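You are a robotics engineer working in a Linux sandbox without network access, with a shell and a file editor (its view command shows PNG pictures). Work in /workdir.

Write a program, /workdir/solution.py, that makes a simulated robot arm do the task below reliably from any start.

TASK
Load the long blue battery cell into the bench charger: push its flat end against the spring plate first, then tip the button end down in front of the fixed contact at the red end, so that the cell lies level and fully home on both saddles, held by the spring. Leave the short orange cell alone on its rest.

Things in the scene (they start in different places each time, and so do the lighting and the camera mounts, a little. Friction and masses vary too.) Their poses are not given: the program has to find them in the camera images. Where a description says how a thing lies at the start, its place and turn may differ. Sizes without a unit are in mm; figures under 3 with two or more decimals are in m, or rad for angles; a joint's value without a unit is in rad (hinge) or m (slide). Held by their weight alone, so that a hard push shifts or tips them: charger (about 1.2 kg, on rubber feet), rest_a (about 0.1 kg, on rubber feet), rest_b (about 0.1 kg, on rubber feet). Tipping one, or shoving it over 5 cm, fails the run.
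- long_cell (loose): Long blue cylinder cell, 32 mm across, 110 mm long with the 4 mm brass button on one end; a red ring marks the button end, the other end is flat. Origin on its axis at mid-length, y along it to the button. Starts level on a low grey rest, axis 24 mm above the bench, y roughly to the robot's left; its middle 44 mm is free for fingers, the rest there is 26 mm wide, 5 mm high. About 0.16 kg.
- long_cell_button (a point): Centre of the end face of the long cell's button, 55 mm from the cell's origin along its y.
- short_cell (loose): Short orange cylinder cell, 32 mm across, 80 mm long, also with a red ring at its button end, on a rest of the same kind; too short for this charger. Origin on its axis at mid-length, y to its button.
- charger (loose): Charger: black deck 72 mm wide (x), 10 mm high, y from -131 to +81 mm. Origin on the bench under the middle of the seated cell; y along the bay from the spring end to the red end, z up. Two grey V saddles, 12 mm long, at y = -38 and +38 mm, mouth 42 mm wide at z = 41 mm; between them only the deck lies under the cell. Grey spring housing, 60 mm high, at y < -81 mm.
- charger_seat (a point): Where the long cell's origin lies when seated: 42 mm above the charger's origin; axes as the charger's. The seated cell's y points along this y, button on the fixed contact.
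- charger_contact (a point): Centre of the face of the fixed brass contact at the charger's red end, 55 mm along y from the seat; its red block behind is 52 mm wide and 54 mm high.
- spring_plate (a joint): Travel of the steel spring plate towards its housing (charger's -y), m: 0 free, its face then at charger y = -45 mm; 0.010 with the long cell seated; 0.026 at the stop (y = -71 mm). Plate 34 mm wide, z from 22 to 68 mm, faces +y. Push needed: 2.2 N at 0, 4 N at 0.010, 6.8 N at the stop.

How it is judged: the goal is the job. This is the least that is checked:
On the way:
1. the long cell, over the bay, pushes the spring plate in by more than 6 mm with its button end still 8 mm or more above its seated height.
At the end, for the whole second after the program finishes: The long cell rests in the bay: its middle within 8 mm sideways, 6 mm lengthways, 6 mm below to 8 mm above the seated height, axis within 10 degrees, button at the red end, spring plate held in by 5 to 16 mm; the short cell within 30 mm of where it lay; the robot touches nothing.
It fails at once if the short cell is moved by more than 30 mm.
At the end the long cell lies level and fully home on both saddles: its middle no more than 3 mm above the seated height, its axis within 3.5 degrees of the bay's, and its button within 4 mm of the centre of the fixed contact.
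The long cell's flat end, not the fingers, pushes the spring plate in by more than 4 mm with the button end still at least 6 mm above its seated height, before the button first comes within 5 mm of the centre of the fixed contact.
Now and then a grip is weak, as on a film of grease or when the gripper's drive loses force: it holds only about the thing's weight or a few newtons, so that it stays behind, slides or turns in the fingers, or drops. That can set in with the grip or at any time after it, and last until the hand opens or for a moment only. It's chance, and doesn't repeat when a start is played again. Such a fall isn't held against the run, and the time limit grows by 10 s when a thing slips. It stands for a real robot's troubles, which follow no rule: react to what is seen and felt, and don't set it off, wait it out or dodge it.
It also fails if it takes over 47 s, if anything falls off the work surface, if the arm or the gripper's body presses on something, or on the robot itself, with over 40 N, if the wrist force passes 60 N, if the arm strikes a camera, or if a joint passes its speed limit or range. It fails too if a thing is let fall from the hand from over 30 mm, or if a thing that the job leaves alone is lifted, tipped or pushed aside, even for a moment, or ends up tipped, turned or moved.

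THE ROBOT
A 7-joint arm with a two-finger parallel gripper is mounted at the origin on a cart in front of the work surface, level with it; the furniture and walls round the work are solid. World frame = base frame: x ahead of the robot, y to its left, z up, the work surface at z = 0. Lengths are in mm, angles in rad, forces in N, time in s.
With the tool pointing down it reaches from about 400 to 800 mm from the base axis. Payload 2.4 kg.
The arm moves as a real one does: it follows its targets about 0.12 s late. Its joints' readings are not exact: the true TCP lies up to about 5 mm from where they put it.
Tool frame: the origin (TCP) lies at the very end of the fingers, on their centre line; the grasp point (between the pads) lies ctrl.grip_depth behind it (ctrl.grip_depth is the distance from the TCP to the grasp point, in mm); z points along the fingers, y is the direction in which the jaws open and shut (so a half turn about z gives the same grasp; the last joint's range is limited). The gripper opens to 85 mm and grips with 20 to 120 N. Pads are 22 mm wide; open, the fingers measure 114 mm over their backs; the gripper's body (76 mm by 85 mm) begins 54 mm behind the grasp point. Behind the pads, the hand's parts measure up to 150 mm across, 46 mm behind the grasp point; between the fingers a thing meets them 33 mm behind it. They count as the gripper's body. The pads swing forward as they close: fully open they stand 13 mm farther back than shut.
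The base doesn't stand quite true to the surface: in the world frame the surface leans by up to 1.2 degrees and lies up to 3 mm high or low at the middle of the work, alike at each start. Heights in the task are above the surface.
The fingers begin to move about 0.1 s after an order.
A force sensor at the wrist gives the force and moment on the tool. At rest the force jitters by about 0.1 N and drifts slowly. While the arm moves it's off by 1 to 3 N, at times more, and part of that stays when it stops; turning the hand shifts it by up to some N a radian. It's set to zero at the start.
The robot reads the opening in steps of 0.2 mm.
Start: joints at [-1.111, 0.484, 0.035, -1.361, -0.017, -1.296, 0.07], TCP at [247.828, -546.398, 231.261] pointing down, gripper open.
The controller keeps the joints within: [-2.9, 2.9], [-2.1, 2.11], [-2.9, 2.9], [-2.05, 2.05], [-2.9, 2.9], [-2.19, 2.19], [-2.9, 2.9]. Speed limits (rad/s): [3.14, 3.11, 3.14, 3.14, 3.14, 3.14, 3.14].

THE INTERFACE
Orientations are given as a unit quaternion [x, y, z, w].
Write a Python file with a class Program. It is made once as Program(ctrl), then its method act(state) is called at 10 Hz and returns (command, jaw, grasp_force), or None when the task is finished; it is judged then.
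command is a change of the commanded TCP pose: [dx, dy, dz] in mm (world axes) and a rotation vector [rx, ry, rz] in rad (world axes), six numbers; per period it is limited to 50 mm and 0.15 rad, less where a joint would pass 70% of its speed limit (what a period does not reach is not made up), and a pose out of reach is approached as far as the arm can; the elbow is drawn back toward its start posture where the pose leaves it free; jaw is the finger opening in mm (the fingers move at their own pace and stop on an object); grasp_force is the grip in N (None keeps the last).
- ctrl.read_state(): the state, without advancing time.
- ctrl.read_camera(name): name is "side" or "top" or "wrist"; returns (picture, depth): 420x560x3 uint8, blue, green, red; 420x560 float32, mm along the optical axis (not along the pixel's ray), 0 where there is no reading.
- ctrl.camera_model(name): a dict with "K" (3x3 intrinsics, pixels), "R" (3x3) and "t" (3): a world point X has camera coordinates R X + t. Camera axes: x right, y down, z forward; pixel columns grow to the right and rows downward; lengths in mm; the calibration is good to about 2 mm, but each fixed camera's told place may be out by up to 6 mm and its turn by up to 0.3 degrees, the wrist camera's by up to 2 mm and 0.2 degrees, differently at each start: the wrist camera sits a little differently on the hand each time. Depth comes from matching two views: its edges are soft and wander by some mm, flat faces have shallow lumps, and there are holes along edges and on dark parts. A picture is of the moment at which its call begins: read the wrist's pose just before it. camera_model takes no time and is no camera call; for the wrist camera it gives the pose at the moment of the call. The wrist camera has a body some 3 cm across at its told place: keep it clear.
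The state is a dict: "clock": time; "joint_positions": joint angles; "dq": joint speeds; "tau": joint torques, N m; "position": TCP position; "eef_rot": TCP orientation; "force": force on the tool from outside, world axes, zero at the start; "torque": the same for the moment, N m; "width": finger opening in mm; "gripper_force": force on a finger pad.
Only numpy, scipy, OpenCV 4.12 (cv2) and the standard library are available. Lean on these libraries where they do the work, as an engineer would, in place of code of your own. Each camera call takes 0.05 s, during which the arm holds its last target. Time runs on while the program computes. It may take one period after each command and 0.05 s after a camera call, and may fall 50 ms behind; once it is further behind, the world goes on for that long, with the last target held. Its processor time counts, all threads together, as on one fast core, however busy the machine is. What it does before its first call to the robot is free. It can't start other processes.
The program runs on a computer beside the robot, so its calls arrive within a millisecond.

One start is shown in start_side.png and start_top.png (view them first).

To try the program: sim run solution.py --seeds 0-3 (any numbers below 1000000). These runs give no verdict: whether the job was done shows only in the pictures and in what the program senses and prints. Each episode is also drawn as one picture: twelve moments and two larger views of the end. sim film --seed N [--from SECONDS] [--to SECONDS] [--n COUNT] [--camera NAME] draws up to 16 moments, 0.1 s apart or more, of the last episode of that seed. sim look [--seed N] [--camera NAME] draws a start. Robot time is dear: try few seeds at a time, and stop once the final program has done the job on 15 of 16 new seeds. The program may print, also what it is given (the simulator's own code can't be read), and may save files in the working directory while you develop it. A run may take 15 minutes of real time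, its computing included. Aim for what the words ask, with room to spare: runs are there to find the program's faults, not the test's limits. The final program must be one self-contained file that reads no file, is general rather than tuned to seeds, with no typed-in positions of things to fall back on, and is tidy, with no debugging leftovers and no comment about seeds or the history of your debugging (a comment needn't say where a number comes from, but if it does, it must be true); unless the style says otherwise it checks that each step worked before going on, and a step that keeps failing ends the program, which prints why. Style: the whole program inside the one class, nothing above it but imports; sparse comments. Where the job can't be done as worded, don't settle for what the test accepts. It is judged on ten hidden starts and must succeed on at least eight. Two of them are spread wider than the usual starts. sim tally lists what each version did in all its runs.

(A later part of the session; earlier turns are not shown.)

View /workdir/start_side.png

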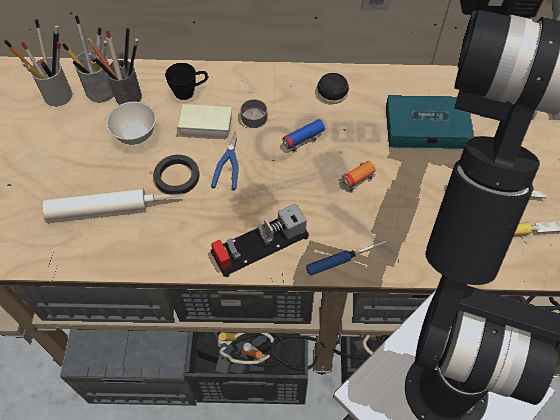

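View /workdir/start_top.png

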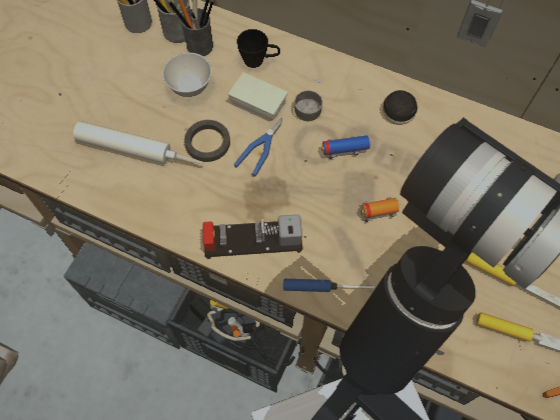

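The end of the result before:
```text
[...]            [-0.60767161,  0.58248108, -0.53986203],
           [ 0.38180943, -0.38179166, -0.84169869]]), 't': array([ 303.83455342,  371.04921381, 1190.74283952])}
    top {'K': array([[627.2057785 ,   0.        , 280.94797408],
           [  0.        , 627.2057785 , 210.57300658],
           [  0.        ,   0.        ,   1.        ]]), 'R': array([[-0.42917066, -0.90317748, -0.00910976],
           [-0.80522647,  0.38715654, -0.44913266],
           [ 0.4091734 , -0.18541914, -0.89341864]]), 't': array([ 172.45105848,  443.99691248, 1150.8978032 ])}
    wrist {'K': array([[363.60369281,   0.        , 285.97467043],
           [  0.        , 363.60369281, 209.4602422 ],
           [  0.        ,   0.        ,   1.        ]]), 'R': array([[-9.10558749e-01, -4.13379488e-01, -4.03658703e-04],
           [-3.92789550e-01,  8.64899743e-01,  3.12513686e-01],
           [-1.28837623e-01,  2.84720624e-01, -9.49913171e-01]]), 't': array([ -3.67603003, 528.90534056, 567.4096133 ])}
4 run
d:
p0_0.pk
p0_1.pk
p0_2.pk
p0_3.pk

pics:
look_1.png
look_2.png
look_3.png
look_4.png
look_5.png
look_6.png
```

```bash
cd /workdir; cat > u.py <<'E'
import numpy as np, cv2, pickle
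from scipy.spatial.transform import Rotation as Rot
np.set_printoptions(precision=3,suppress=True,linewidth=160)
def cloud(m,dep):
    v,u=np.indices(dep.shape);K=m['K']
    P=np.stack([(u-K[0,2])/K[0,0]*dep,(v-K[1,2])/K[1,1]*dep,dep],-1)
    return (P-m['t'])@m['R']
def ortho(m,img,z,x0,x1,y0,y1,s):
    # rows: x decreasing ; cols: y decreasing
    X,Y=np.meshgrid(np.arange(x1,x0,-s),np.arange(y1,y0,-s),indexing='ij')
    P=np.stack([X,Y,np.full_like(X,z,dtype=float)],-1)@m['R'].T+m['t']
    p=P@m['K'].T
    return cv2.remap(img,(p[...,0]/p[...,2]).astype('f'),(p[...,1]/p[...,2]).astype('f'),cv2.INTER_CUBIC)
E
python3 -c "
from u import *
rows=[]
for k in (0,3):
    d=pickle.load(open(f'd/p0_{k}.pk','rb'))
    r=[]
    for n in ('side','top'):
        m,im,dep=d[n]
        print(n,-m['R'].T@m['t'])
        z=cloud(m,dep)[...,2]
        c=cv2.applyColorMap(np.clip((z+10)*3,0,255).astype('u1'),cv2.COLORMAP_JET);c[dep==0]=0
        r+= [ortho(m,im,20,200,850,-400,400,1.6),ortho(m,c,20,200,850,-400,400,1.6)]
    rows.append(np.hstack(r))
m,im,dep=d['wrist'];R=Rot.from_quat(d['st']['eef_rot']).as_matrix()
print(R,R.T@(-m['R'].T@m['t']-d['st']['position']),R.T@m['R'].T)
cv2.imwrite('m.png',np.vstack(rows));cv2.imwrite('w.png',im)
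"
```

View /workdir/m.png

View /workdir/w.png

```text
side [  -1.434  450.145 1194.463]
top [ -55.777  191.826 1261.305]
side [ -17.574  456.518 1199.643]
top [ -39.388  197.256 1229.218]
[[ 0.413 -0.911 -0.   ]
 [-0.911 -0.413  0.001]
 [-0.001 -0.    -1.   ]] [  79.637    3.695 -143.183] [[ 0.    -0.95  -0.311]
 [ 1.     0.    -0.   ]
 [ 0.    -0.311  0.95 ]]
```

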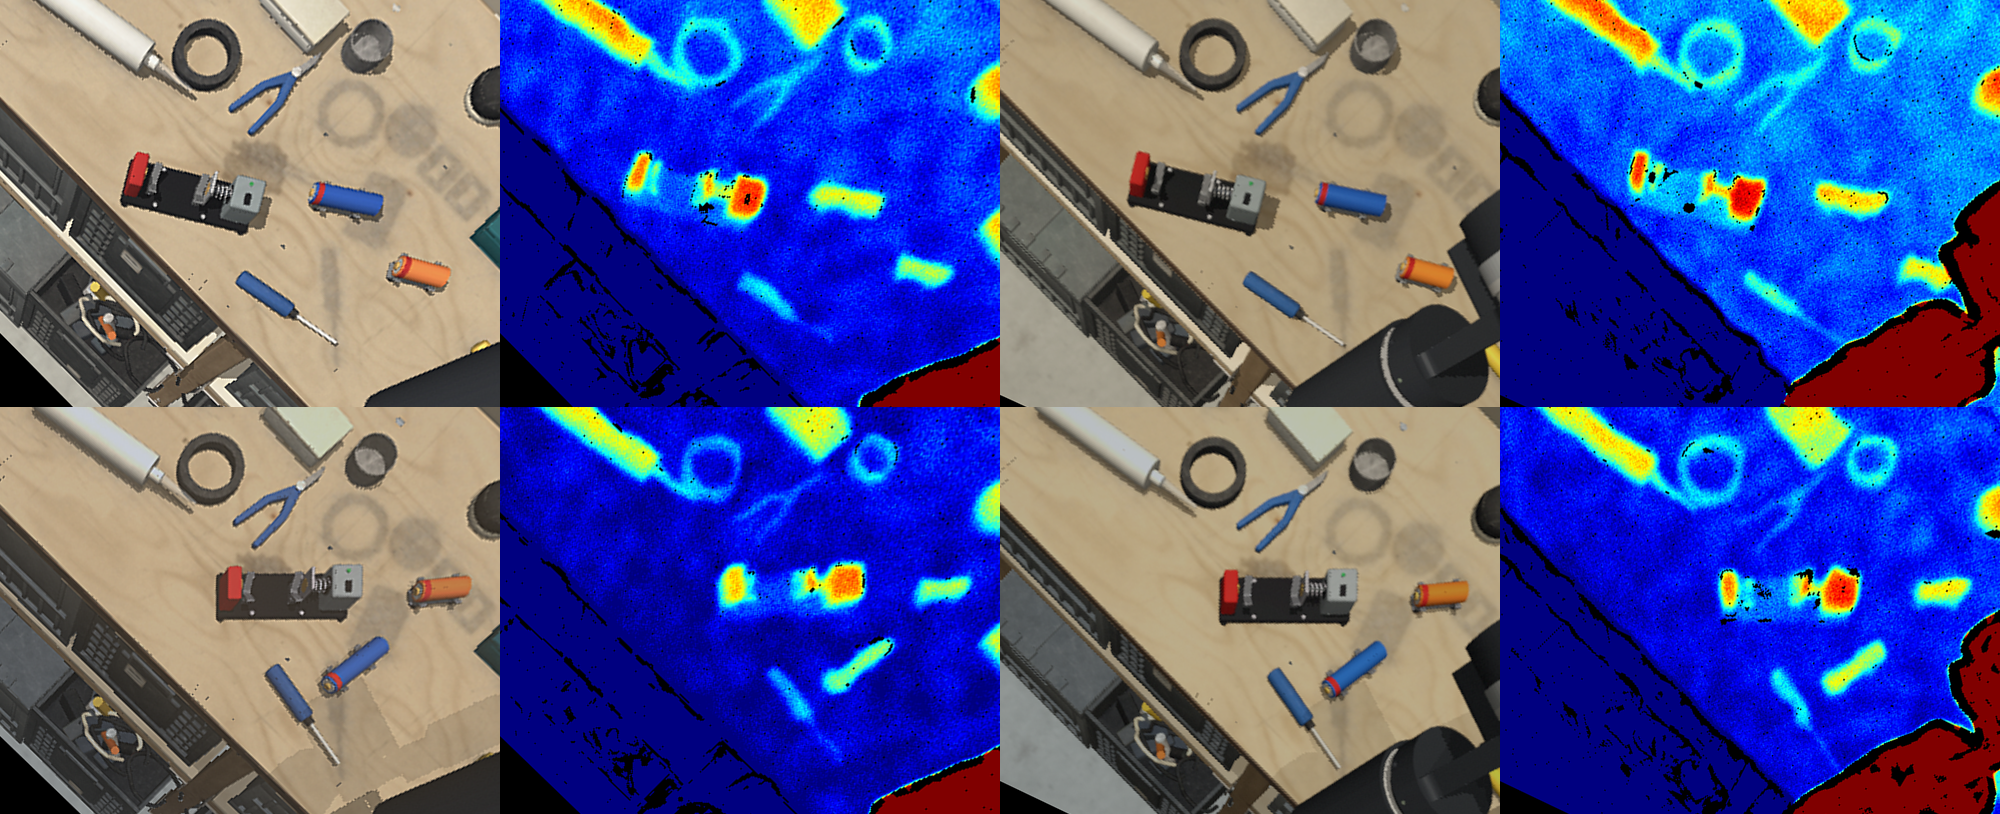

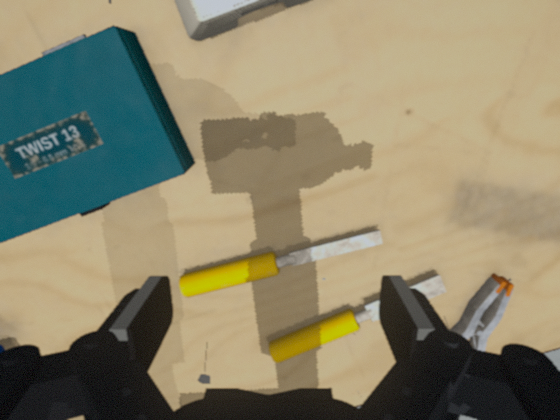

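```bash
cd /workdir; python3 -c "
from u import *
for k in range(4):
    d=pickle.load(open(f'd/p0_{k}.pk','rb'))
    for n in ('side','top'):
        m,im,dep=d[n];P=cloud(m,dep);h=cv2.cvtColor(im,cv2.COLOR_BGR2HSV).astype(int)
        ok=(dep>0)&(P[...,2]>-15)&(P[...,2]<90)
        print(k,n)
        for nm,mk in dict(blue=(h[...,0]>100)&(h[...,0]<130)&(h[...,1]>110)&(h[...,2]>50),red=((h[...,0]<6)|(h[...,0]>170))&(h[...,1]>130)&(h[...,2]>60),org=(h[...,0]>=7)&(h[...,0]<18)&(h[...,1]>160)&(h[...,2]>110)).items():
            N,L,S,C=cv2.connectedComponentsWithStats(mk.astype('u1'))
            for i in range(1,N):
                q=(L==i)&ok
                if q.sum()>20: print('  ',nm,S[i,4],np.median(P[q],0).round(),np.median(h[q],0))
"; sim look --seed 1 --camera wrist
```

```text
0 side
   blue 393 [704. -32.  13.] [109. 146. 154.]
   blue 498 [ 522. -154.   36.] [110. 179. 170.]
   blue 22 [536. -99.  26.] [110. 183. 161.]
   blue 484 [381. -24.  16.] [108. 147. 144.]
   red 47 [ 415. -242.   30.] [  3. 188. 180.]
   red 45 [ 530. -104.   34.] [  2. 196. 192.]
   red 337 [556. 187.  43.] [  0. 185. 192.]
   org 325 [ 408. -277.   31.] [ 11. 174. 235.]
   org 24 [ 419. -237.   27.] [ 11.  181.5 213. ]
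0 top
   blue 401 [700. -43.  19.] [107. 148. 136.]
   blue 564 [ 518. -162.   42.] [108. 193. 151.]
   blue 486 [377. -32.  23.] [107. 155. 130.]
   red 52 [ 526. -111.   41.] [  1. 204. 158.]
   red 44 [ 412. -248.   38.] [  1. 210. 167.]
   red 289 [553. 178.  50.] [  1. 209. 175.]
   org 406 [ 404. -281.   39.] [ 14. 205. 208.]
   org 26 [ 415. -244.   33.] [ 13. 205. 189.]
   org 115 [ -13. -395.   23.] [ 13. 193. 180.]
1 side
   blue 441 [ 534. -251.   41.] [110. 175. 154.]
   blue 390 [699. -44.  16.] [109. 145. 147.]
   blue 25 [ 539. -195.   34.] [110. 179. 103.]
   blue 472 [370. -86.  20.] [109. 145. 133.]
   red 44 [ 536. -201.   42.] [  2. 195. 188.]
   red 48 [ 449. -232.   40.] [  2. 187. 184.]
   red 393 [483.  80.  43.] [  0. 183. 163.]
   org 309 [ 445. -269.   39.] [ 10. 177. 227.]
1 top
   blue 417 [694. -46.  21.] [107. 149. 141.]
   blue 538 [ 533. -252.   42.] [108. 193. 146.]
   blue 497 [368. -89.  25.] [107. 156. 131.]
   red 49 [ 533. -200.   45.] [  1. 198. 166.]
   red 47 [ 448. -233.   40.] [  1. 207. 174.]
   red 335 [476.  76.  47.] [  1. 203. 179.]
   org 386 [ 445. -268.   42.] [ 13.  203.  203.5]
   org 27 [ 450. -227.   38.] [ 11. 200. 177.]
   org 83 [ -16. -403.   20.] [ 13. 190. 181.]
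2 side
   blue 366 [ 646. -296.   37.] [109. 174. 185.]
   blue 387 [697. -48.   9.] [108. 140. 156.]
   blue 451 [ 370. -119.   15.] [108. 140. 141.]
   red 38 [ 625. -251.   37.] [  2. 197. 221.]
   red 47 [ 436. -229.   33.] [  0. 185. 217.]
   red 414 [479.  14.  40.] [  1.  180.  133.5]
   org 305 [ 434. -261.   35.] [ 11. 175. 234.]
   org 26 [ 437. -225.   24.] [ 11.  184.5 171.5]
   org 30 [ -16. -394.    7.] [ 10.5 173.  134.5]
2 top
   blue 467 [ 642. -286.   35.] [106. 189. 157.]
   blue 417 [694. -37.   6.] [106.  141.5 135. ]
   blue 504 [ 366. -109.   15.] [106. 149. 124.]
   red 45 [ 623. -238.   34.] [  2. 204. 185.]
   red 51 [ 433. -217.   30.] [  2. 207. 188.]
   red 399 [475.  21.  37.] [  2. 206. 171.]
   org 84 [1048.   15.   86.] [ 13. 204. 137.]
   org 398 [ 432. -252.   31.] [ 14. 205. 203.]
   org 28 [ 433. -212.   26.] [ 12.  206.  176.5]
   org 90 [ -20. -392.   12.] [ 13.  194.  189.5]
3 side
   blue 296 [694. -43.   5.] [110.  119.5 144. ]
   blue 425 [ 442. -172.   28.] [111. 148. 161.]
   blue 285 [397. -69.  13.] [110. 117. 136.]
   red 39 [ 551. -276.   32.] [  1. 174. 187.]
   red 323 [550.  38.  41.] [  2. 172. 185.]
   red 45 [ 411. -133.   30.] [  2. 184. 187.]
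   org 232 [ 556. -313.   30.] [ 12. 166. 192.]
3 top
   blue 420 [689. -44.   8.] [107.  151.5 144. ]
   blue 545 [ 433. -171.   34.] [107. 197. 160.]
   blue 24 [ 398. -124.   32.] [109.  168.5 117.5]
   blue 499 [387. -64.  18.] [107. 158. 130.]
   red 44 [ 540. -273.   37.] [  1.  211.  181.5]
   red 333 [541.  37.  42.] [  1.  206.  180.5]
   red 57 [ 399. -130.   37.] [  1. 204. 174.]
   org 340 [ 545. -307.   39.] [ 15. 205. 185.]
   org 25 [ 541. -268.   35.] [ 12. 206. 161.]
picture: /workdir/pics/look_7.png
```

```bash
cd /workdir; cat > probe1.py <<'E'
import numpy as np, pickle, os, cv2
from scipy.spatial.transform import Rotation as Rot
def cloud(m,dep):
    v,u=np.indices(dep.shape);K=m['K']
    P=np.stack([(u-K[0,2])/K[0,0]*dep,(v-K[1,2])/K[1,1]*dep,dep],-1)
    return (P-m['t'])@m['R']
def masks(im):
    h=cv2.cvtColor(im,cv2.COLOR_BGR2HSV).astype(int)
    return (h[...,0]>100)&(h[...,0]<130)&(h[...,1]>110)&(h[...,2]>40),((h[...,0]<6)|(h[...,0]>170))&(h[...,1]>130)&(h[...,2]>50),(h[...,1]<50)&(h[...,2]>70)
def blobs(mk,P,ok,n):
    N,L,S,C=cv2.connectedComponentsWithStats(mk.astype('u1'))
    return sorted([P[(L==i)&ok] for i in range(1,N) if S[i,4]>n and ((L==i)&ok).sum()>n],key=lambda p:-len(p))
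def down(yaw,tilt=0): return Rot.from_euler('z',yaw)*Rot.from_euler('y',-tilt)*Rot.from_euler('x',np.pi)
class Program:
    def __init__(s, ctrl):
        s.c=ctrl;s.g=s.run();s.jaw=85;s.log=[];s.shots=[]
        s.k=len([f for f in os.listdir('/workdir/d') if f.startswith('p1_')])
    def act(s, st):
        s.st=st
        c=next(s.g,None)
        if c is None:
            pickle.dump((s.shots,s.log),open(f'/workdir/d/p1_{s.k}.pk','wb'));return None
        s.log.append((st,s.p.copy(),s.R.as_quat(),s.jaw))
        return c,s.jaw,60
    def shot(s,tag,n='wrist'):
        st=s.c.read_state();m=s.c.camera_model(n);im,dep=s.c.read_camera(n)
        s.shots.append((tag,st,m,im,dep));return m,im,dep
    def move(s,p,R,v=300,w=1.2,settle=4):
        p0,R0=s.p,s.R;rv=(R*R0.inv()).as_rotvec()
        n=int(max(np.linalg.norm(p-p0)/v,np.linalg.norm(rv)/w)*15)+2
        for i in range(1,n+1):
            a=i/n;a=a*a*(3-2*a)
            pn=p0+a*(p-p0);Rn=Rot.from_rotvec(a*rv)*R0
            c=np.r_[pn-s.p,(Rn*s.R.inv()).as_rotvec()];s.p,s.R=pn,Rn
            yield c
        for i in range(settle): yield np.zeros(6)
        print(round(s.st['clock'],2),(s.st['position']-p).round(2),(Rot.from_quat(s.st['eef_rot'])*R.inv()).as_rotvec().round(4),s.st['joint_positions'].round(2),s.st['force'].round(2))
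    def run(s):
        s.p=s.st['position'].copy();s.R=Rot.from_quat(s.st['eef_rot'])
        m,im,dep=s.shot('top','top');P=cloud(m,dep);ok=(dep>0)&(P[...,2]>20)&(P[...,2]<90)
        b,r,g=masks(im)
        cell=max(blobs(b,P,ok,150),key=lambda p:np.median(p[:,2]));c=cell.mean(0)
        reds=blobs(r,P,ok,15);red=reds[0].mean(0)
        ring=min(reds,key=lambda p:np.linalg.norm(p.mean(0)-c)).mean(0)
        G=P[g&ok&(P[...,2]>45)];G=G[np.abs(np.linalg.norm(G[:,:2]-red[:2],axis=1)-170)<30];hs=np.median(G,0)
        u=red-hs;u[2]=0;u/=np.linalg.norm(u);yaw=np.arctan2(u[1],u[0]);seat=red-66*u;seat[2]=0
        print(c,ring,red,hs)
        Z=np.array([0,0,1.])
        yield from s.move(seat-30*u+200*Z,down(yaw));s.shot('ch200')
        yield from s.move(seat-30*u+130*Z,down(yaw));s.shot('ch130')
        yield from s.move(seat-30*u+95*Z,down(yaw));s.shot('ch95')
        a=ring-c;a[2]=0;a/=np.linalg.norm(a);cy=np.arctan2(a[1],a[0]);c[2]=0
        yield from s.move(c+110*Z,down(cy));m,im,dep=s.shot('cell110')
        P=cloud(m,dep);ok=(dep>0)&(P[...,2]>15)&(P[...,2]<60);b,r,g=masks(im)
        cell=min(blobs(b,P,ok,1000),key=lambda p:np.linalg.norm(p.mean(0)-c));c=cell.mean(0);zt=np.percentile(cell[:,2],80)
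        e=np.linalg.eigh(np.cov(cell[:,:2].T))[1][:,1];e=np.r_[e,0];a=e*np.sign(e@a);cy=np.arctan2(a[1],a[0])
        t=(cell-c)@a;c=c+a*(np.percentile(t,1)+54);c[2]=0;print(c,zt)
        yield from s.move(c+60*Z,down(cy));s.shot('cell60')
        yield from s.move(c+(zt-30)*Z,down(cy),v=100);s.shot('cell_open')
        s.jaw=0
        for i in range(10): yield np.zeros(6)
        s.shot('grip')
        yield from s.move(c+100*Z,down(cy),v=150);s.shot('lift')
        yield from s.move(seat+100*Z,down(yaw));s.shot('over')
        yield from s.move(seat+15*u+80*Z,down(yaw,.32));s.shot('tilt');s.shot('side','side');s.shot('top','top')
E
sim run probe1.py --seeds 1; ls pics
```

```text
seed 1: ran (17.05 s)
  peaks (forces smoothed over 0.04 s; joint_speed as a share of its limit): {'wrist_N': 5.35, 'joint_speed': 0.23}
  printed:
    [ 642.07265137 -284.72178921   34.03959037] [ 625.43121715 -237.48813196   33.61177955] [477.29329407  19.04592848  40.81783475] [ 521.91906689 -142.9075541    54.34724684]
    4.35 [-0.1  -0.32  0.73] [ 0.0007  0.0001 -0.0001] [-0.31  0.27  0.29 -1.74 -0.08 -1.14 -1.84] [-2.52  4.08 -0.1 ]
    5.3 [-0.3  -0.2   1.08] [ 0.0005 -0.0001  0.0002] [-0.22  0.37  0.18 -1.81 -0.08 -0.97 -1.85] [-2.26  3.93  0.29]
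    6.05 [-0.53 -0.07  0.59] [0.001  0.0008 0.0001] [-0.17  0.42  0.12 -1.83 -0.06 -0.89 -1.86] [-2.13  3.69  0.3 ]
    7.9 [-0.07  0.12  0.32] [0.0015 0.0005 0.0007] [-0.45  0.79  0.15 -1.15 -0.11 -1.21 -2.21] [-2.29  3.77  0.05]
    [ 647.39789861 -285.24890235    0.        ] 48.53656057648999
    8.75 [-0.92 -0.17 -0.37] [0.0006 0.0028 0.0007] [-0.44  0.86  0.13 -1.17 -0.11 -1.13 -2.22] [-2.38  3.76  0.16]
    10.0 [-0.23 -0.03  0.68] [0.0011 0.0005 0.    ] [-0.43  0.9   0.12 -1.19 -0.1  -1.06 -2.22] [-2.51  3.8   0.12]
    12.5 [0.1  0.58 0.53] [0.0016 0.0004 0.0008] [-0.43  0.82  0.11 -1.13 -0.09 -1.2  -2.24] [-2.44  3.82 -1.29]
    14.55 [-0.03 -0.63  1.06] [ 0.001  -0.0005 -0.0016] [-0.01  0.42 -0.02 -1.82  0.01 -0.9  -1.87] [-2.44  3.85 -1.62]
    15.6 [-0.32 -0.34  0.4 ] [ 0.0008  0.0006 -0.0005] [-0.25  0.52  0.09 -1.74  0.28 -1.04 -2.17] [-2.12  2.92 -0.96]
seed 1 drawn, picture: /workdir/pics/film_5_1.png
1 run
film_5_1.png
look_1.png
look_2.png
look_3.png
look_4.png
look_5.png
look_6.png
look_7.png
```

```bash
cd /workdir; python3 -c "
from u import *
S,L=pickle.load(open('d/p1_0.pk','rb'))
a=[];b=[]
for tag,st,m,im,dep in S:
    if tag in('top','side'):continue
    z=cloud(m,dep)[...,2]
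    c=cv2.applyColorMap(np.clip((z+10)*(3 if tag not in ('lift','over','tilt') else 1.7),0,255).astype('u1'),cv2.COLORMAP_JET);c[dep==0]=0
    print(tag,st['position'],st['width'],st['gripper_force'],dep[dep>0].min())
    im=im.copy();cv2.putText(im,tag,(5,20),0,.7,(0,255,0),2);a.append(im);b.append(c)
a+= [S[-1][3],S[-2][3]];b+=a[-2:]
cv2.imwrite('m.png',np.vstack([np.hstack(a[i:i+3]) for i in (0,3,6,9)]));cv2.imwrite('w.png',np.vstack([np.hstack(b[i:i+3]) for i in (0,3,6,9)]))
"
```

View /workdir/m.png

View /workdir/w.png

```text
ch200 [502.696 -73.827 200.728] 85.013 0.0 72.74319
ch130 [502.499 -73.703 131.082] 85.013 0.0 72.601295
ch95 [502.262 -73.578  95.586] 85.013 0.0 72.62786
cell110 [ 642.004 -284.6    110.32 ] 85.013 0.0 72.07253
cell60 [ 646.48  -285.42    59.627] 85.013 0.0 72.60626
cell_open [ 647.166 -285.277   19.213] 85.013 0.0 72.63467
grip [ 647.503 -285.284   19.378] 30.200000000000003 59.11105513572693 72.794945
lift [ 647.5   -284.667  100.525] 30.049000000000003 59.33293640613556 72.630264
over [494.798 -45.213 101.058] 30.049000000000003 59.335346817970276 72.81664
tilt [490.526 -30.466  80.405] 30.049000000000003 59.32862341403961 72.697266
```

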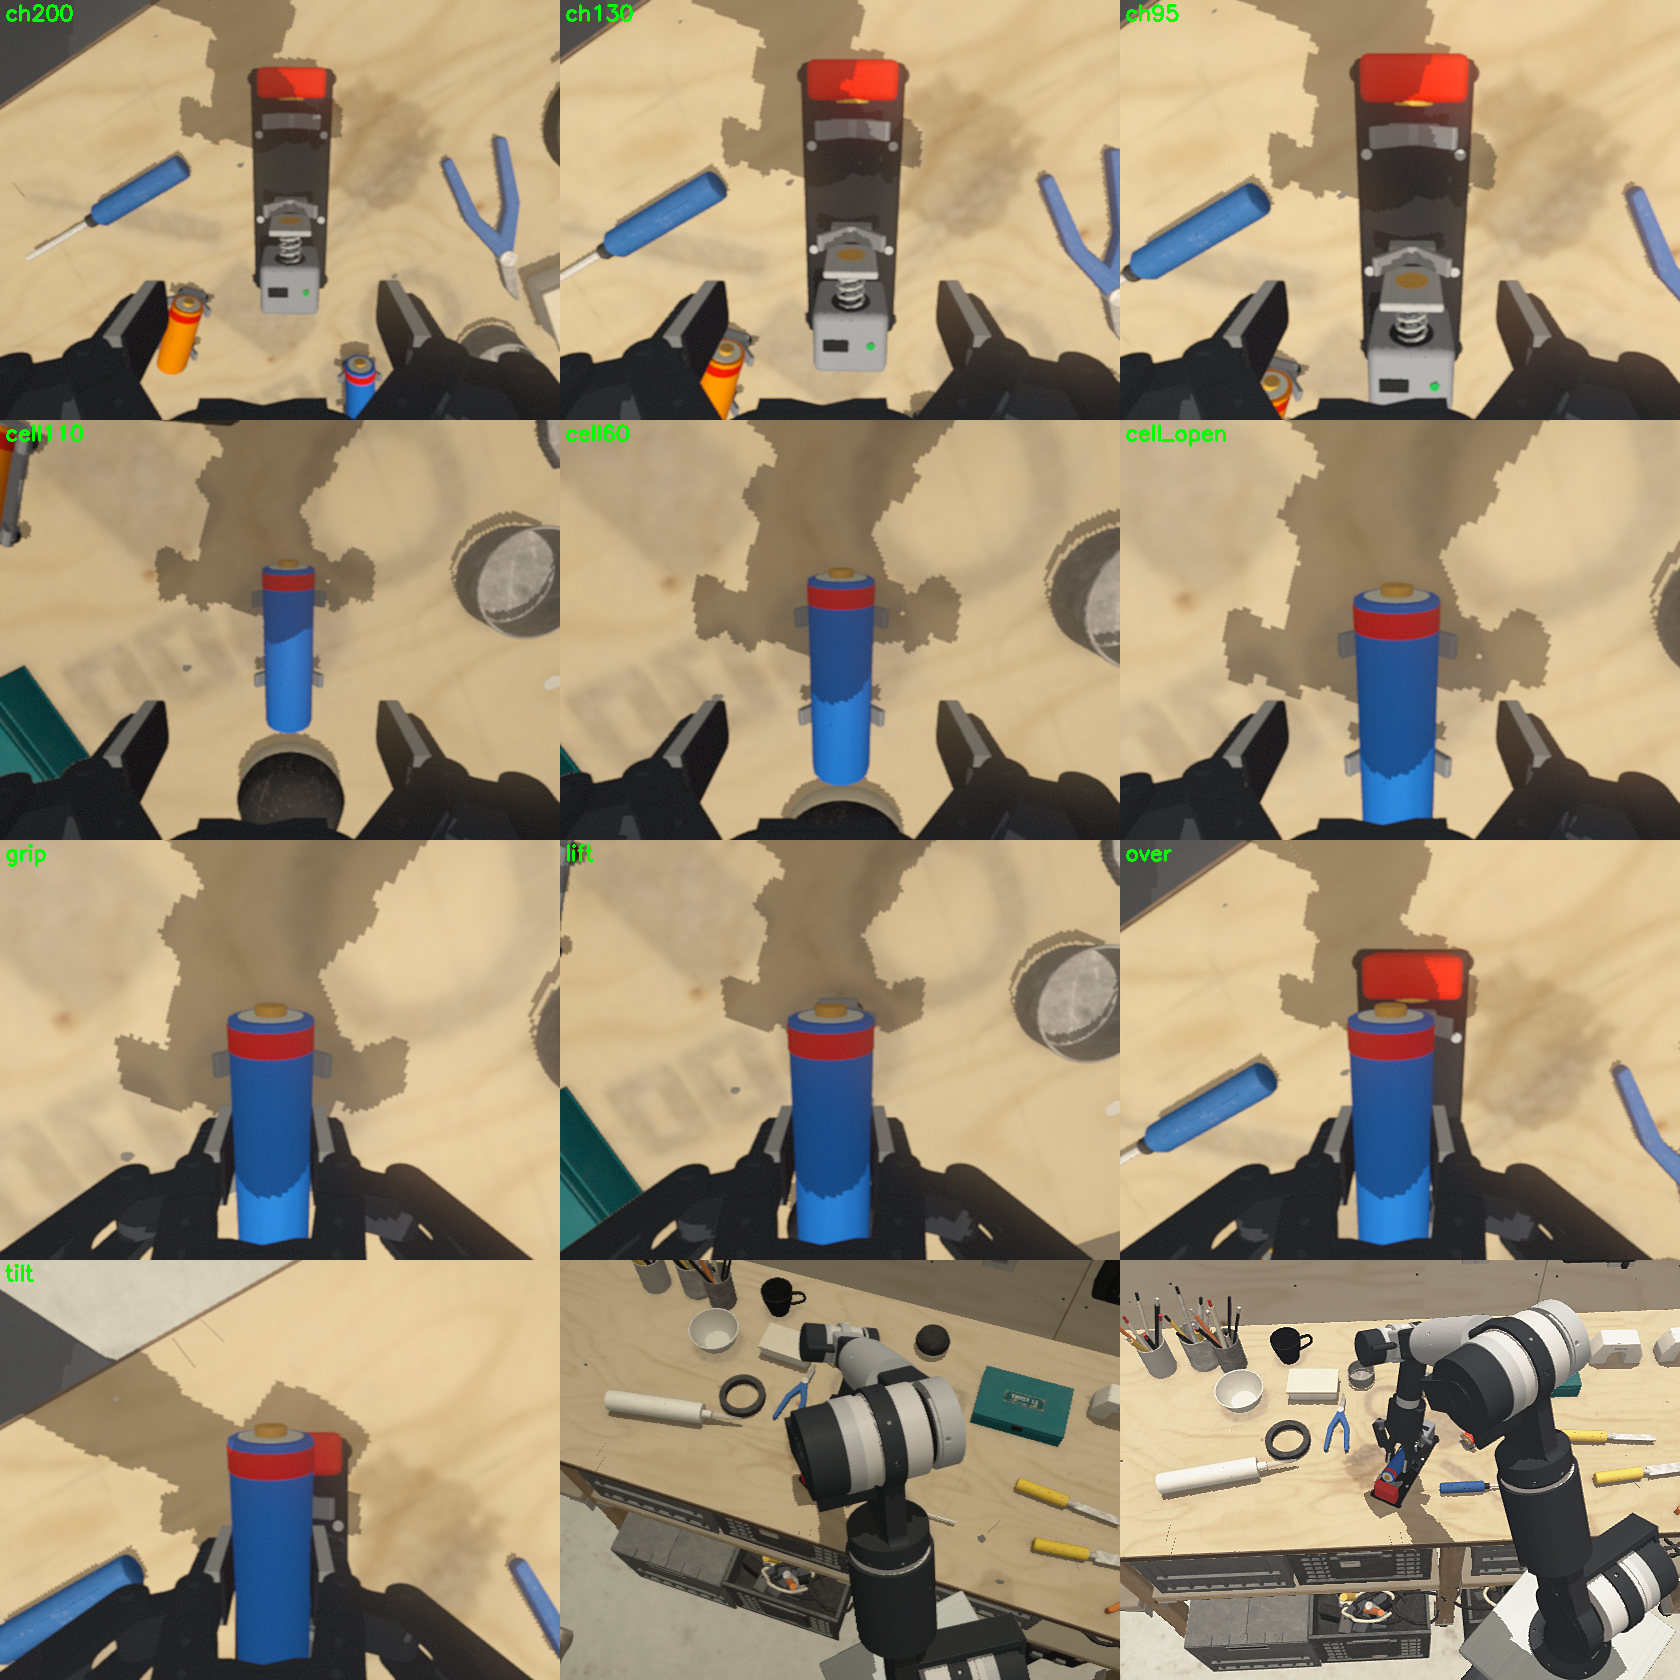

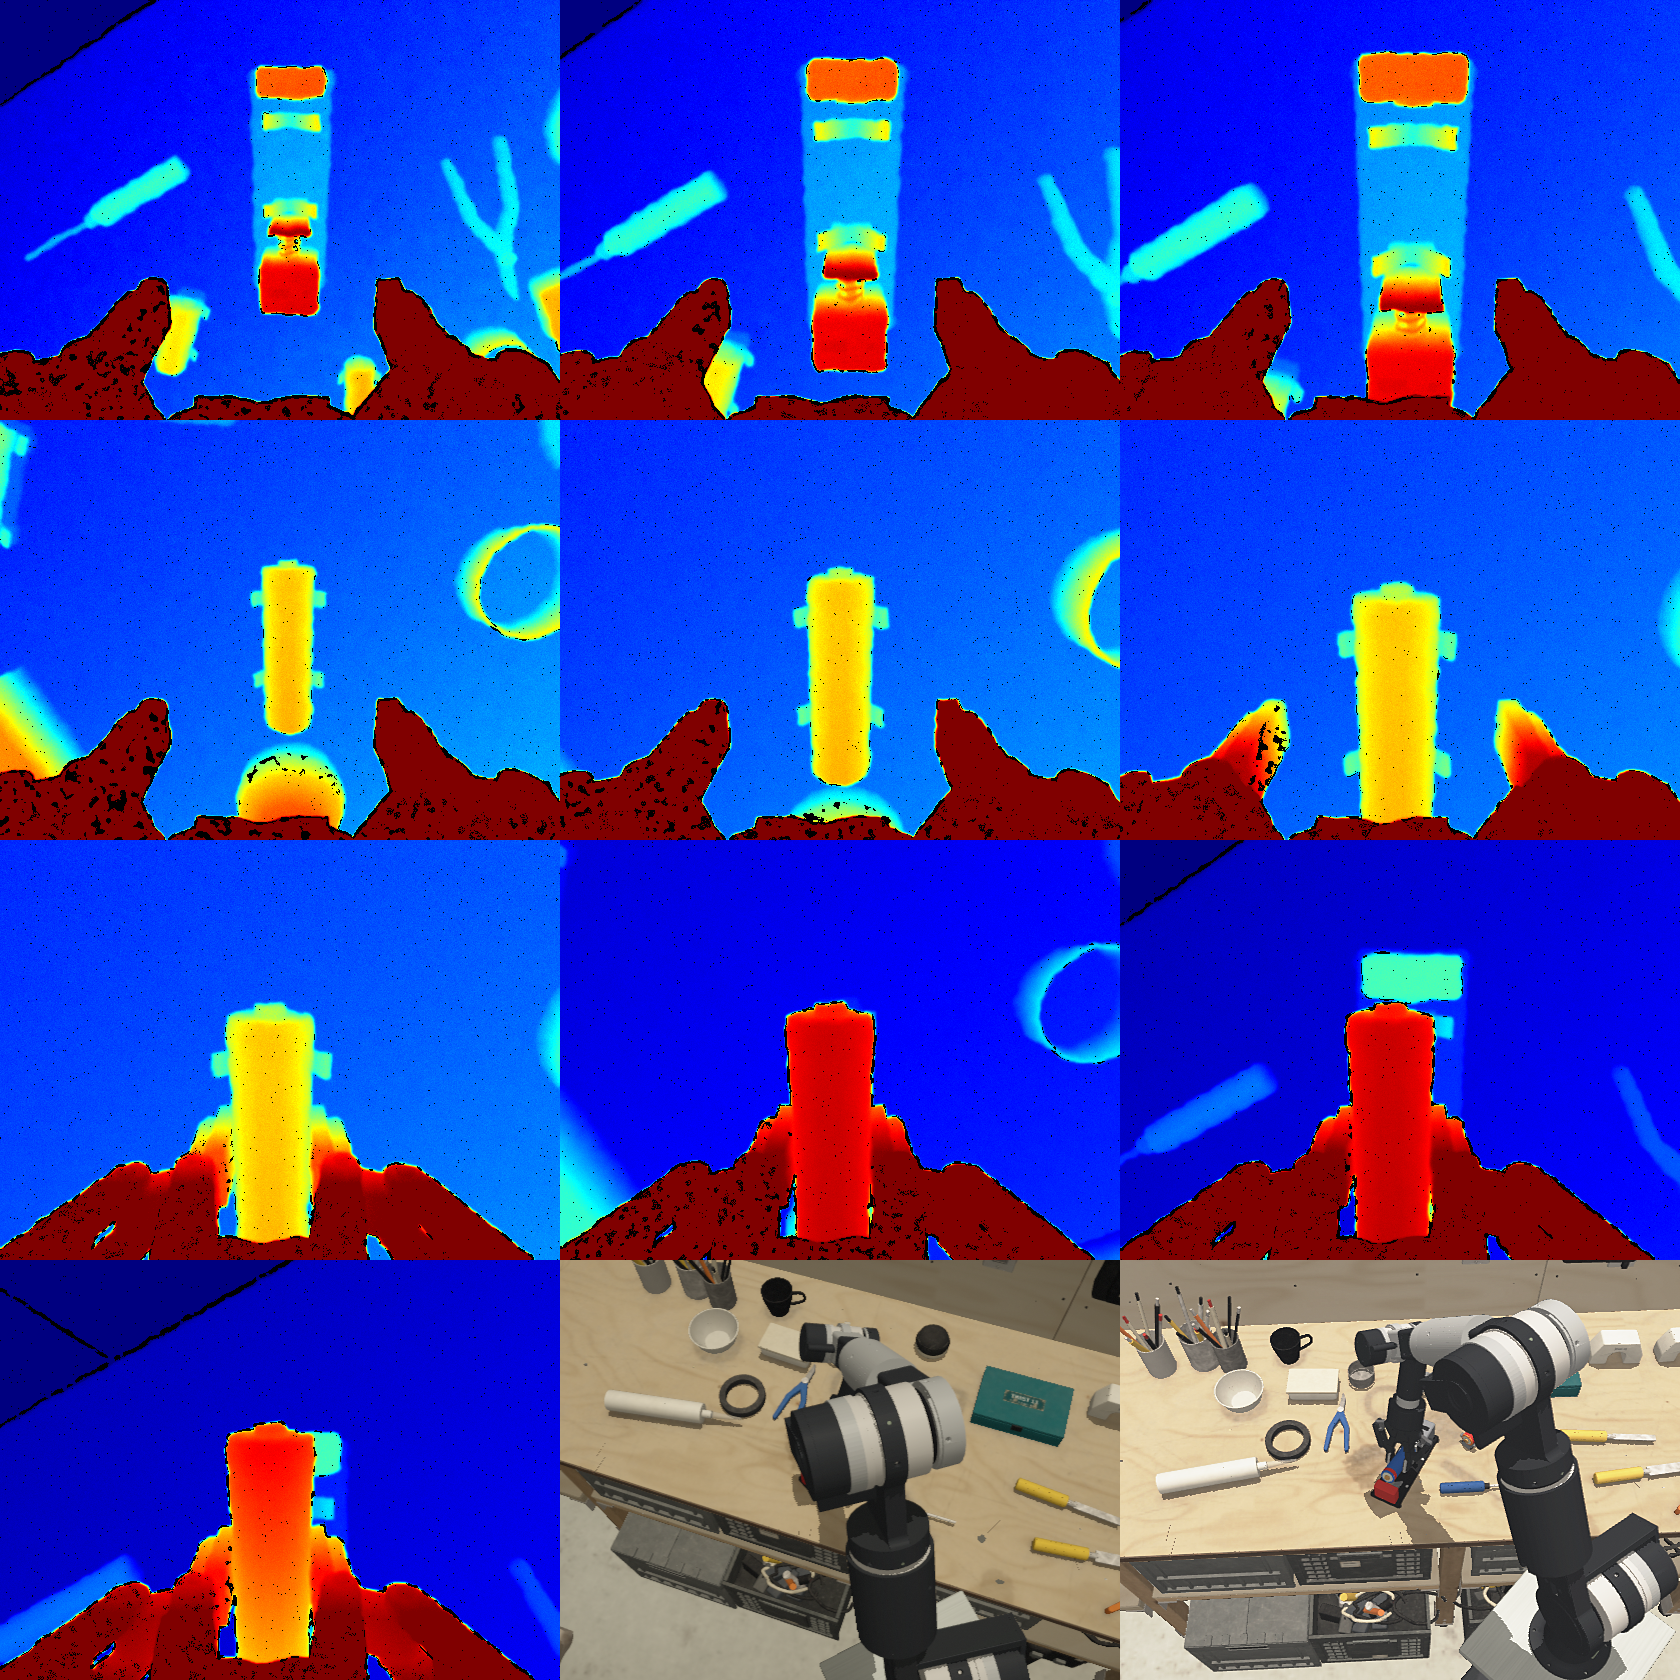

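```bash
cd /workdir; cat > a1.py <<'E'
from u import *
from scipy.optimize import least_squares
S,L=pickle.load(open('d/p1_0.pk','rb'))
def plane(P,dep):
    Q=P[::4,::4][(dep[::4,::4]>0)&(abs(P[::4,::4,2])<20)]
    A=np.c_[Q[:,:2]-[550,-150],np.ones(len(Q))];k=np.ones(len(Q),bool)
    for th in (8,4,2,1.5,1.5):
        w=np.linalg.lstsq(A[k],Q[k,2],rcond=None)[0];r=Q[:,2]-A@w;k=abs(r)<th
    return w,r[k].std()
for tag,st,m,im,dep in S:
    P=cloud(m,dep);w,sd=plane(P,dep);print(tag,'plane',w[:2]*57.3,w[2].round(2),sd.round(2))
    if tag in('top','side'):continue
    H=P[...,2]-(P[...,:2]-[550,-150])@w[:2]-w[2]
    h=cv2.cvtColor(im,cv2.COLOR_BGR2HSV).astype(int)
    blue=(h[...,0]>98)&(h[...,0]<130)&(h[...,1]>110)&(h[...,2]>40);red=((h[...,0]<8)|(h[...,0]>170))&(h[...,1]>130)&(h[...,2]>50)
    C=-m['R'].T@m['t'];D=cloud(m,np.ones_like(dep))-C;D/=np.linalg.norm(D,axis=2,keepdims=True)
    def onpl(mk,z):
        n=np.r_[-w[:2],1];d=D[mk];s=(z+w[2]-np.array([550,-150])@w[:2]-C@n)/(d@n);return C+s[:,None]*d
    def big(mk):
        N,Lb,Ss,_=cv2.connectedComponentsWithStats(mk.astype('u1'));return Lb==1+np.argmax(Ss[1:,4])
    if tag[:2]=='ch' or tag=='over':
        r=big(red&(abs(H-54)<30)|red&(dep==0));print('  red h',np.median(H[r]),cv2.minAreaRect(onpl(r,54)[:,:2].astype('f')),onpl(r,54).mean(0))
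        if tag!='over':
            g=big((abs(H-60)<2.5)&(dep>0));print('  hs h',np.median(H[g]),cv2.minAreaRect(P[g][:,:2].astype('f')),P[g].mean(0))
            g=big((H>65)&(H<75)&(dep>0)&(np.linalg.norm(P[...,:2]-[505,-95],axis=2)<30));print('  plate',np.median(H[g]),cv2.minAreaRect(P[g][:,:2].astype('f')),P[g].mean(0))
    if tag[:2]!='ch':
        b=big(blue);e=cv2.erode(b.astype('u1'),np.ones((9,9)))>0
        Q=P[e&(dep>0)][::7];c=Q.mean(0)-[0,0,13];a=np.linalg.eigh(np.cov(Q.T))[1][:,2];a*=np.sign(a[1])
        e1=np.cross(a,[0,0,1]);e1/=np.linalg.norm(e1);e2=np.cross(e1,a)
        def ax(x):
            aa=a+x[2]*e1+x[3]*e2;return c+x[0]*e1+x[1]*e2,aa/np.linalg.norm(aa)
        def f(x):
            cc,aa=ax(x);return np.linalg.norm(np.cross(Q-cc,aa),axis=1)-16
        r=least_squares(f,np.zeros(4),loss='soft_l1');cc,aa=ax(r.x)
        def ts(mk):
            d=D[mk];o=C-cc;dp=d-np.outer(d@aa,aa);op=o-(o@aa)*aa
            A=(dp*dp).sum(1);B=dp@op;disc=B*B-A*(op@op-256);q=np.sqrt(np.maximum(disc,0))
            n=np.cross(d,aa);n/=np.linalg.norm(n,axis=1)[:,None]
            return o@aa+(-B-q)/A*(d@aa),o@aa+(-B+q)/A*(d@aa),n@o
        rg=red&(np.linalg.norm(np.cross(P-cc,aa),axis=2)<19);rg=big(rg)
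        t1,t2,ds=ts(rg);k=abs(ds)<10;tr=t1[k].mean();rr=np.percentile(t1[k],[1,99])-tr
        t1,t2,ds=ts(b);k=abs(ds)<10
        lat=np.percentile(ds,[.5,99.5])
        cr=cc+tr*aa;R=Rot.from_quat(st['eef_rot']).as_matrix()
        print('  ring',cr,'h',(cr[2]-(cr[:2]-[550,-150])@w[:2]-w[2]).round(2),'a',aa,'sd',r.fun.std().round(2),'ringext',rr,'flat',(np.percentile(np.maximum(t1,t2)[k],.2)-tr).round(2),'lat',lat,'\n    tool',R.T@(cr-st['position']),R.T@aa)
        print('  hsv',np.percentile(h[e],[2,50,98],axis=0).T.ravel(),np.percentile(h[rg],[2,50,98],axis=0).T.ravel())
for st,p,q,j in L[:45]+L[88:112]: print(round(st['clock'],2),(p-st['position']).round(1),st['position'].round(1),st['force'].round(1),round(st['width'],1),round(st['gripper_force'],1))
E
python3 a1.py
```

```text
top plane [ 0.81  -0.405] -2.62 0.85
ch200 plane [ 1.398 -0.614] 6.3 0.68
  red h 53.91929127178754 ((487.0434875488281, 10.137574195861816), (52.31535339355469, 21.846935272216797), 15.340612411499023) [486.612  10.535  57.036]
  hs h 60.3082562533433 ((531.1065063476562, -154.844970703125), (48.12281799316406, 47.21691131591797), 16.155561447143555) [ 530.944 -153.043   66.106]
  plate 67.28114270483466 ((516.100341796875, -99.96781158447266), (30.669631958007812, 6.043252944946289), 15.632255554199219) [516.611 -99.186  72.02 ]
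ch130 plane [ 1.391 -0.602] 6.08 0.64
  red h 54.00341178307808 ((486.60699462890625, 10.13813591003418), (51.93414306640625, 22.36127471923828), 15.460829734802246) [486.455  10.554  56.85 ]
  hs h 60.25279166055506 ((531.157958984375, -154.3831787109375), (49.45947265625, 46.345855712890625), 13.91999626159668) [ 530.355 -152.686   65.82 ]
  plate 67.43476669091389 ((516.6553344726562, -100.75994873046875), (30.800748825073242, 7.288558006286621), 14.139944076538086) [516.228 -99.518  72.031]
ch95 plane [ 1.392 -0.606] 5.96 0.63
  red h 54.04012347952791 ((486.4207458496094, 10.268834114074707), (51.688568115234375, 22.15862464904785), 15.27017879486084) [486.44   10.671  56.718]
  hs h 60.18142682974011 ((529.0823974609375, -150.1970672607422), (49.80122375488281, 36.45697021484375), 14.920062065124512) [ 527.996 -147.692   65.53 ]
  plate 67.4719223702731 ((516.173095703125, -100.41703033447266), (32.087955474853516, 7.321564674377441), 14.909798622131348) [516.4   -99.052  71.912]
cell110 plane [ 1.404 -0.717] 4.51 0.64
  ring [ 633.099 -245.468   31.742] h 24.0 a [-0.333  0.943 -0.02 ] sd 0.6 ringext [-4.195  4.096] flat -97.25 lat [-14.789  15.343] 
    tool [39.736  4.633 78.643] [ 1.    -0.001  0.022]
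  hsv [105. 107. 111. 147. 184. 203. 116. 181. 198.] [  0.     2.   178.   147.38 192.   204.62 121.   143.5  151.  ]
cell60 plane [ 1.404 -0.731] 4.32 0.62
  ring [ 632.444 -245.505   31.542] h 23.98 a [-0.342  0.94  -0.023] sd 0.57 ringext [-4.208  4.103] flat -97.35 lat [-14.897  15.563] 
    tool [42.266  0.469 28.148] [ 1.    -0.001  0.024]
  hsv [104. 107. 110. 159. 191. 213. 120. 134. 206.] [  0.    1.  179.  160.3 197.  211.7 130.  152.  158. ]
cell_open plane [ 1.404 -0.743] 4.2 0.6
  ring [ 632.612 -245.301   31.502] h 24.04 a [-0.335  0.942 -0.021] sd 0.51 ringext [-4.294  4.274] flat -82.71 lat [-15.111  15.572] 
    tool [ 42.556  -0.095 -12.24 ] [1.    0.006 0.022]
  hsv [104. 107. 109. 171. 199. 215. 131. 145. 219.] [  0.     1.   179.   164.66 203.   219.   143.   166.   173.  ]
grip plane [ 1.388 -0.73 ] 4.24 0.59
  ring [ 630.919 -246.12    31.46 ] h 24.04 a [-0.338  0.941 -0.019] sd 0.51 ringext [-4.281  4.243] flat -82.61 lat [-15.38   15.836] 
    tool [ 42.48   -2.273 -12.043] [1.    0.003 0.02 ]
  hsv [104. 106. 108. 176. 202. 216. 132. 146. 221.] [  0.     1.   179.   163.34 203.   220.   145.   168.   174.  ]
lift plane [ 1.394 -0.717] 4.44 0.64
  ring [ 630.923 -245.508  112.607] h 105.01 a [-0.337  0.941 -0.019] sd 0.5 ringext [-4.338  4.25 ] flat -82.77 lat [-15.486  16.153] 
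    tool [ 42.484  -2.237 -12.013] [1.    0.004 0.021]
  hsv [104. 107. 110. 160. 203. 221. 122. 135. 209.] [  0.   1. 179. 162. 201. 217. 138. 157. 163.]
over plane [ 1.392 -0.58 ] 5.95 0.63
  red h 53.99252188582483 ((486.1902160644531, 11.708942413330078), (52.05463409423828, 24.410348892211914), 13.298322677612305) [485.952  11.985  56.751]
  ring [481.324  -4.957 113.126] h 110.31 a [-0.262  0.965 -0.021] sd 0.5 ringext [-4.272  4.242] flat -82.51 lat [-15.234  16.105] 
    tool [ 42.395  -2.355 -12.035] [1.    0.002 0.022]
  hsv [104. 106. 109. 165. 201. 215. 133. 147. 222.] [  0.   1. 179. 169. 202. 214. 150. 170. 176.]
tilt plane [ 1.302 -0.741] 5.42 0.62
  ring [478.564   4.034 105.203] h 103.4 a [-0.253  0.921  0.295] sd 0.51 ringext [-4.292  4.223] flat -82.25 lat [-15.382  16.02 ] 
    tool [ 42.398  -2.395 -12.037] [1.    0.001 0.021]
  hsv [105. 106. 109. 176. 202. 220. 128. 142. 147.] [  0.   1. 179. 171. 203. 220. 146. 166. 172.]
side plane [ 0.791 -0.685] 1.33 0.87
top plane [ 0.82  -0.391] -2.98 0.85
0.0 [ 0.5  0.9 -0.1] [ 247.9 -546.3  230.6] [0. 0. 0.] 85.5 0.0
0.15 [ 2.   3.6 -0.3] [ 247.9 -546.3  230.6] [-0.   0.1 -0. ] 85.5 0.0
0.25 [ 4.3  7.9 -0.9] [ 247.9 -546.2  230.9] [-0.  -0.2 -0.3] 85.0 0.0
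0.35 [ 6.5 11.4 -1.2] [ 248.9 -543.8  230.9] [-0.1 -0.   0.2] 85.0 0.0
0.45 [ 7.9 14.1 -1.4] [ 251.5 -539.1  230.6] [-0.2  0.1  0.2] 85.0 0.0
0.55 [ 9.2 16.8 -1.7] [ 254.9 -533.   230.3] [0.4 0.8 0.4] 85.0 0.0
0.65 [10.5 19.5 -2. ] [ 259.1 -525.6  230. ] [ 0.3  0.4 -0.6] 85.0 0.0
0.75 [11.9 22.1 -2.2] [ 263.8 -516.9  229.5] [ 0.5  0.7 -1.3] 85.0 0.0
0.85 [13.2 24.6 -2.4] [ 269.1 -507.   228.9] [-0.1 -0.  -0.2] 85.0 0.0
0.95 [14.4 26.8 -2.6] [ 275.2 -495.8  228.2] [0.6 0.6 0. ] 85.0 0.0
1.05 [15.4 28.8 -2.8] [ 281.9 -483.5  227.5] [-0.2  0.4  0.7] 85.0 0.0
1.15 [16.5 30.7 -2.9] [ 289.  -470.3  226.6] [-0.3  0.3 -1.2] 85.0 0.0
1.25 [17.3 32.3 -3. ] [ 296.7 -456.   225.7] [0.7 1.  0.2] 85.0 0.0
1.35 [18.1 33.8 -3.2] [ 304.7 -441.   224.8] [0.6 1.2 0.3] 85.0 0.0
1.45 [18.8 35.  -3.3] [ 313.2 -425.3  223.8] [ 1.9  2.2 -0.5] 85.0 0.0
1.55 [19.3 36.  -3.4] [ 322.1 -408.9  222.7] [0.7 2.3 0.1] 85.0 0.0
1.65 [19.8 36.9 -3.5] [ 331.2 -392.   221.7] [ 0.3  3.1 -0.4] 85.0 0.0
1.75 [20.1 37.5 -3.5] [ 340.6 -374.6  220.6] [ 0.4  2.5 -0.6] 85.0 0.0
1.85 [20.4 37.9 -3.6] [ 350.  -356.9  219.4] [1.3 2.9 1.9] 85.0 0.0
1.95 [20.5 38.1 -3.6] [ 359.8 -339.   218.3] [ 1.8  3.3 -0.6] 85.0 0.0
2.05 [20.5 38.2 -3.6] [ 369.5 -320.8  217.1] [0.6 3.  0.1] 85.0 0.0
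2.15 [20.4 38.  -3.6] [ 379.3 -302.7  215.9] [ 0.8  4.4 -0.4] 85.0 0.0
2.25 [20.2 37.6 -3.5] [ 389.  -284.6  214.8] [ 1.7  3.9 -0.6] 85.0 0.0
2.35 [20.  37.1 -3.5] [ 398.7 -266.6  213.6] [0.3 3.9 0.5] 85.0 0.0
2.45 [19.6 36.3 -3.5] [ 408.3 -248.8  212.5] [-0.1  2.7  0.2] 85.0 0.0
2.55 [19.  35.3 -3.4] [ 417.7 -231.4  211.3] [-0.2  4.2 -0.6] 85.0 0.0
2.65 [18.4 34.1 -3.4] [ 426.8 -214.3  210.3] [-0.   4.2  0.6] 85.0 0.0
2.75 [17.6 32.7 -3.9] [ 435.8 -197.9  209.9] [-0.6  3.7  1.3] 85.0 0.0
2.85 [17.  31.1 -4.1] [ 444.1 -181.9  209.1] [-0.3  3.9  0.2] 85.0 0.0
2.95 [17.  29.  -3.2] [ 451.3 -166.4  207.3] [-2.2  3.6  0.2] 85.0 0.0
3.05 [16.1 27.  -2.9] [ 458.9 -152.   206.3] [-1.4  3.1 -0.7] 85.0 0.0
3.15 [14.9 24.8 -2.8] [ 466.2 -138.6  205.4] [-1.1  4.2  0.5] 85.0 0.0
3.25 [13.6 22.4 -2.7] [ 473.  -126.1  204.6] [-1.   4.8 -0.7] 85.0 0.0
3.35 [12.  19.9 -2.5] [ 479.3 -114.7  203.9] [-2.5  3.5 -0.4] 85.0 0.0
3.45 [10.3 17.1 -2.3] [ 485.  -104.5  203.2] [-1.8  4.3  0.6] 85.0 0.0
3.55 [ 8.4 13.7 -2.1] [490.1 -95.2 202.6] [-2.1  4.3 -0.5] 85.0 0.0
3.65 [ 6.3  9.5 -1.9] [494.6 -86.6 202.1] [-2.1  4.3 -0.8] 85.0 0.0
3.75 [ 4.4  6.5 -1.7] [497.9 -80.9 201.7] [-1.3  4.2 -0.2] 85.0 0.0
3.85 [ 2.4  3.7 -1.3] [500.4 -77.2 201.3] [-1.9  4.2 -0.3] 85.0 0.0
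3.95 [ 0.8  1.6 -0.9] [502.  -75.1 200.9] [-2.5  3.9 -0.5] 85.0 0.0
4.05 [ 0.2  0.6 -0.7] [502.6 -74.1 200.7] [-2.4  4.2 -0.1] 85.0 0.0
4.15 [ 0.2  0.4 -0.7] [502.6 -73.9 200.7] [-2.3  4.  -0.2] 85.0 0.0
4.25 [ 0.2  0.5 -0.7] [502.6 -74.  200.7] [-2.4  3.9 -0.3] 85.0 0.0
4.35 [ 0.1  0.3 -8. ] [502.7 -73.8 200.7] [-2.5  4.1 -0.1] 85.0 0.0
4.5 [  0.2   0.3 -24.7] [502.6 -73.8 200.1] [-2.7  3.9  0.4] 85.0 0.0
9.1 [ -1.5   0.9 -17.7] [ 648.9 -286.2   57. ] [-2.4  3.3  0.5] 85.0 0.0
9.2 [ -1.2   0.7 -18.2] [ 648.6 -285.9   49.8] [-2.   3.9  0.7] 85.0 0.0
9.3 [ -0.4   0.3 -16.1] [ 647.8 -285.6   41.1] [-2.1  4.2  0.1] 85.0 0.0
9.4 [ -0.    0.1 -12.7] [ 647.4 -285.4   33. ] [-2.7  4.  -0.5] 85.0 0.0
9.5 [ 0.2  0.  -7.7] [ 647.2 -285.3   26.2] [-2.5  3.7 -0.3] 85.0 0.0
9.6 [ 0.2  0.  -2.9] [ 647.2 -285.3   21.5] [-2.5  4.1  0.1] 85.0 0.0
9.7 [ 0.2  0.  -0.8] [ 647.2 -285.3   19.3] [-2.2  3.8  0.1] 85.0 0.0
9.8 [ 0.1  0.1 -0.6] [ 647.3 -285.3   19.2] [-2.5  3.8  0.4] 85.0 0.0
9.9 [ 0.2  0.  -0.6] [ 647.2 -285.3   19.2] [-2.6  3.8  0.2] 85.0 0.0
10.0 [ 0.2  0.  -0.7] [ 647.2 -285.3   19.2] [-2.5  3.8  0.1] 85.0 0.0
10.15 [ 0.3 -0.  -0.7] [ 647.1 -285.2   19.2] [-2.5  3.7  0.2] 85.0 0.0
10.25 [ 0.5 -0.1 -0.5] [ 646.9 -285.1   19.1] [-2.4  3.7  0.1] 72.8 0.0
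10.35 [ 0.6 -0.1 -0.3] [ 646.8 -285.1   18.9] [-2.5  3.6  0.2] 58.6 0.0
10.45 [ 0.5 -0.1 -0.3] [ 646.9 -285.2   18.8] [-2.3  3.8  0.4] 43.5 0.0
10.55 [-0.1 -0.  -0.8] [ 647.5 -285.2   19.3] [-4.2  4.7  4.1] 30.2 59.0
10.65 [-0.1  0.1 -0.8] [ 647.5 -285.3   19.3] [-3.4  4.8  3.2] 30.2 59.0
10.75 [-0.1  0.  -0.9] [ 647.5 -285.3   19.4] [-2.4  4.3  2.5] 30.2 59.0
10.85 [-0.1  0.  -0.9] [ 647.5 -285.3   19.4] [-2.8  4.6  2.6] 30.2 59.1
10.95 [-0.1  0.  -0.8] [ 647.5 -285.3   19.4] [-3.2  4.9  3.3] 30.2 59.1
11.05 [-0.1  0.   1.4] [ 647.5 -285.3   19.4] [-3.3  5.1  3.6] 30.2 59.1
11.2 [-0.1 -0.   7.6] [ 647.5 -285.2   19.4] [-2.7  4.6  2.3] 30.2 59.1
11.3 [ 0.4 -0.2 16.3] [ 647.  -285.1   19.9] [-2.2  3.9 -2.1] 30.0 59.3
11.4 [ 1.3 -0.3 22.6] [ 646.1 -284.9   24.6] [-2.3  3.5 -2.6] 30.0 59.3
11.5 [ 0.8  0.1 24.7] [ 646.6 -285.3   34.5] [-2.5  3.6 -1.9] 30.0 59.3
```

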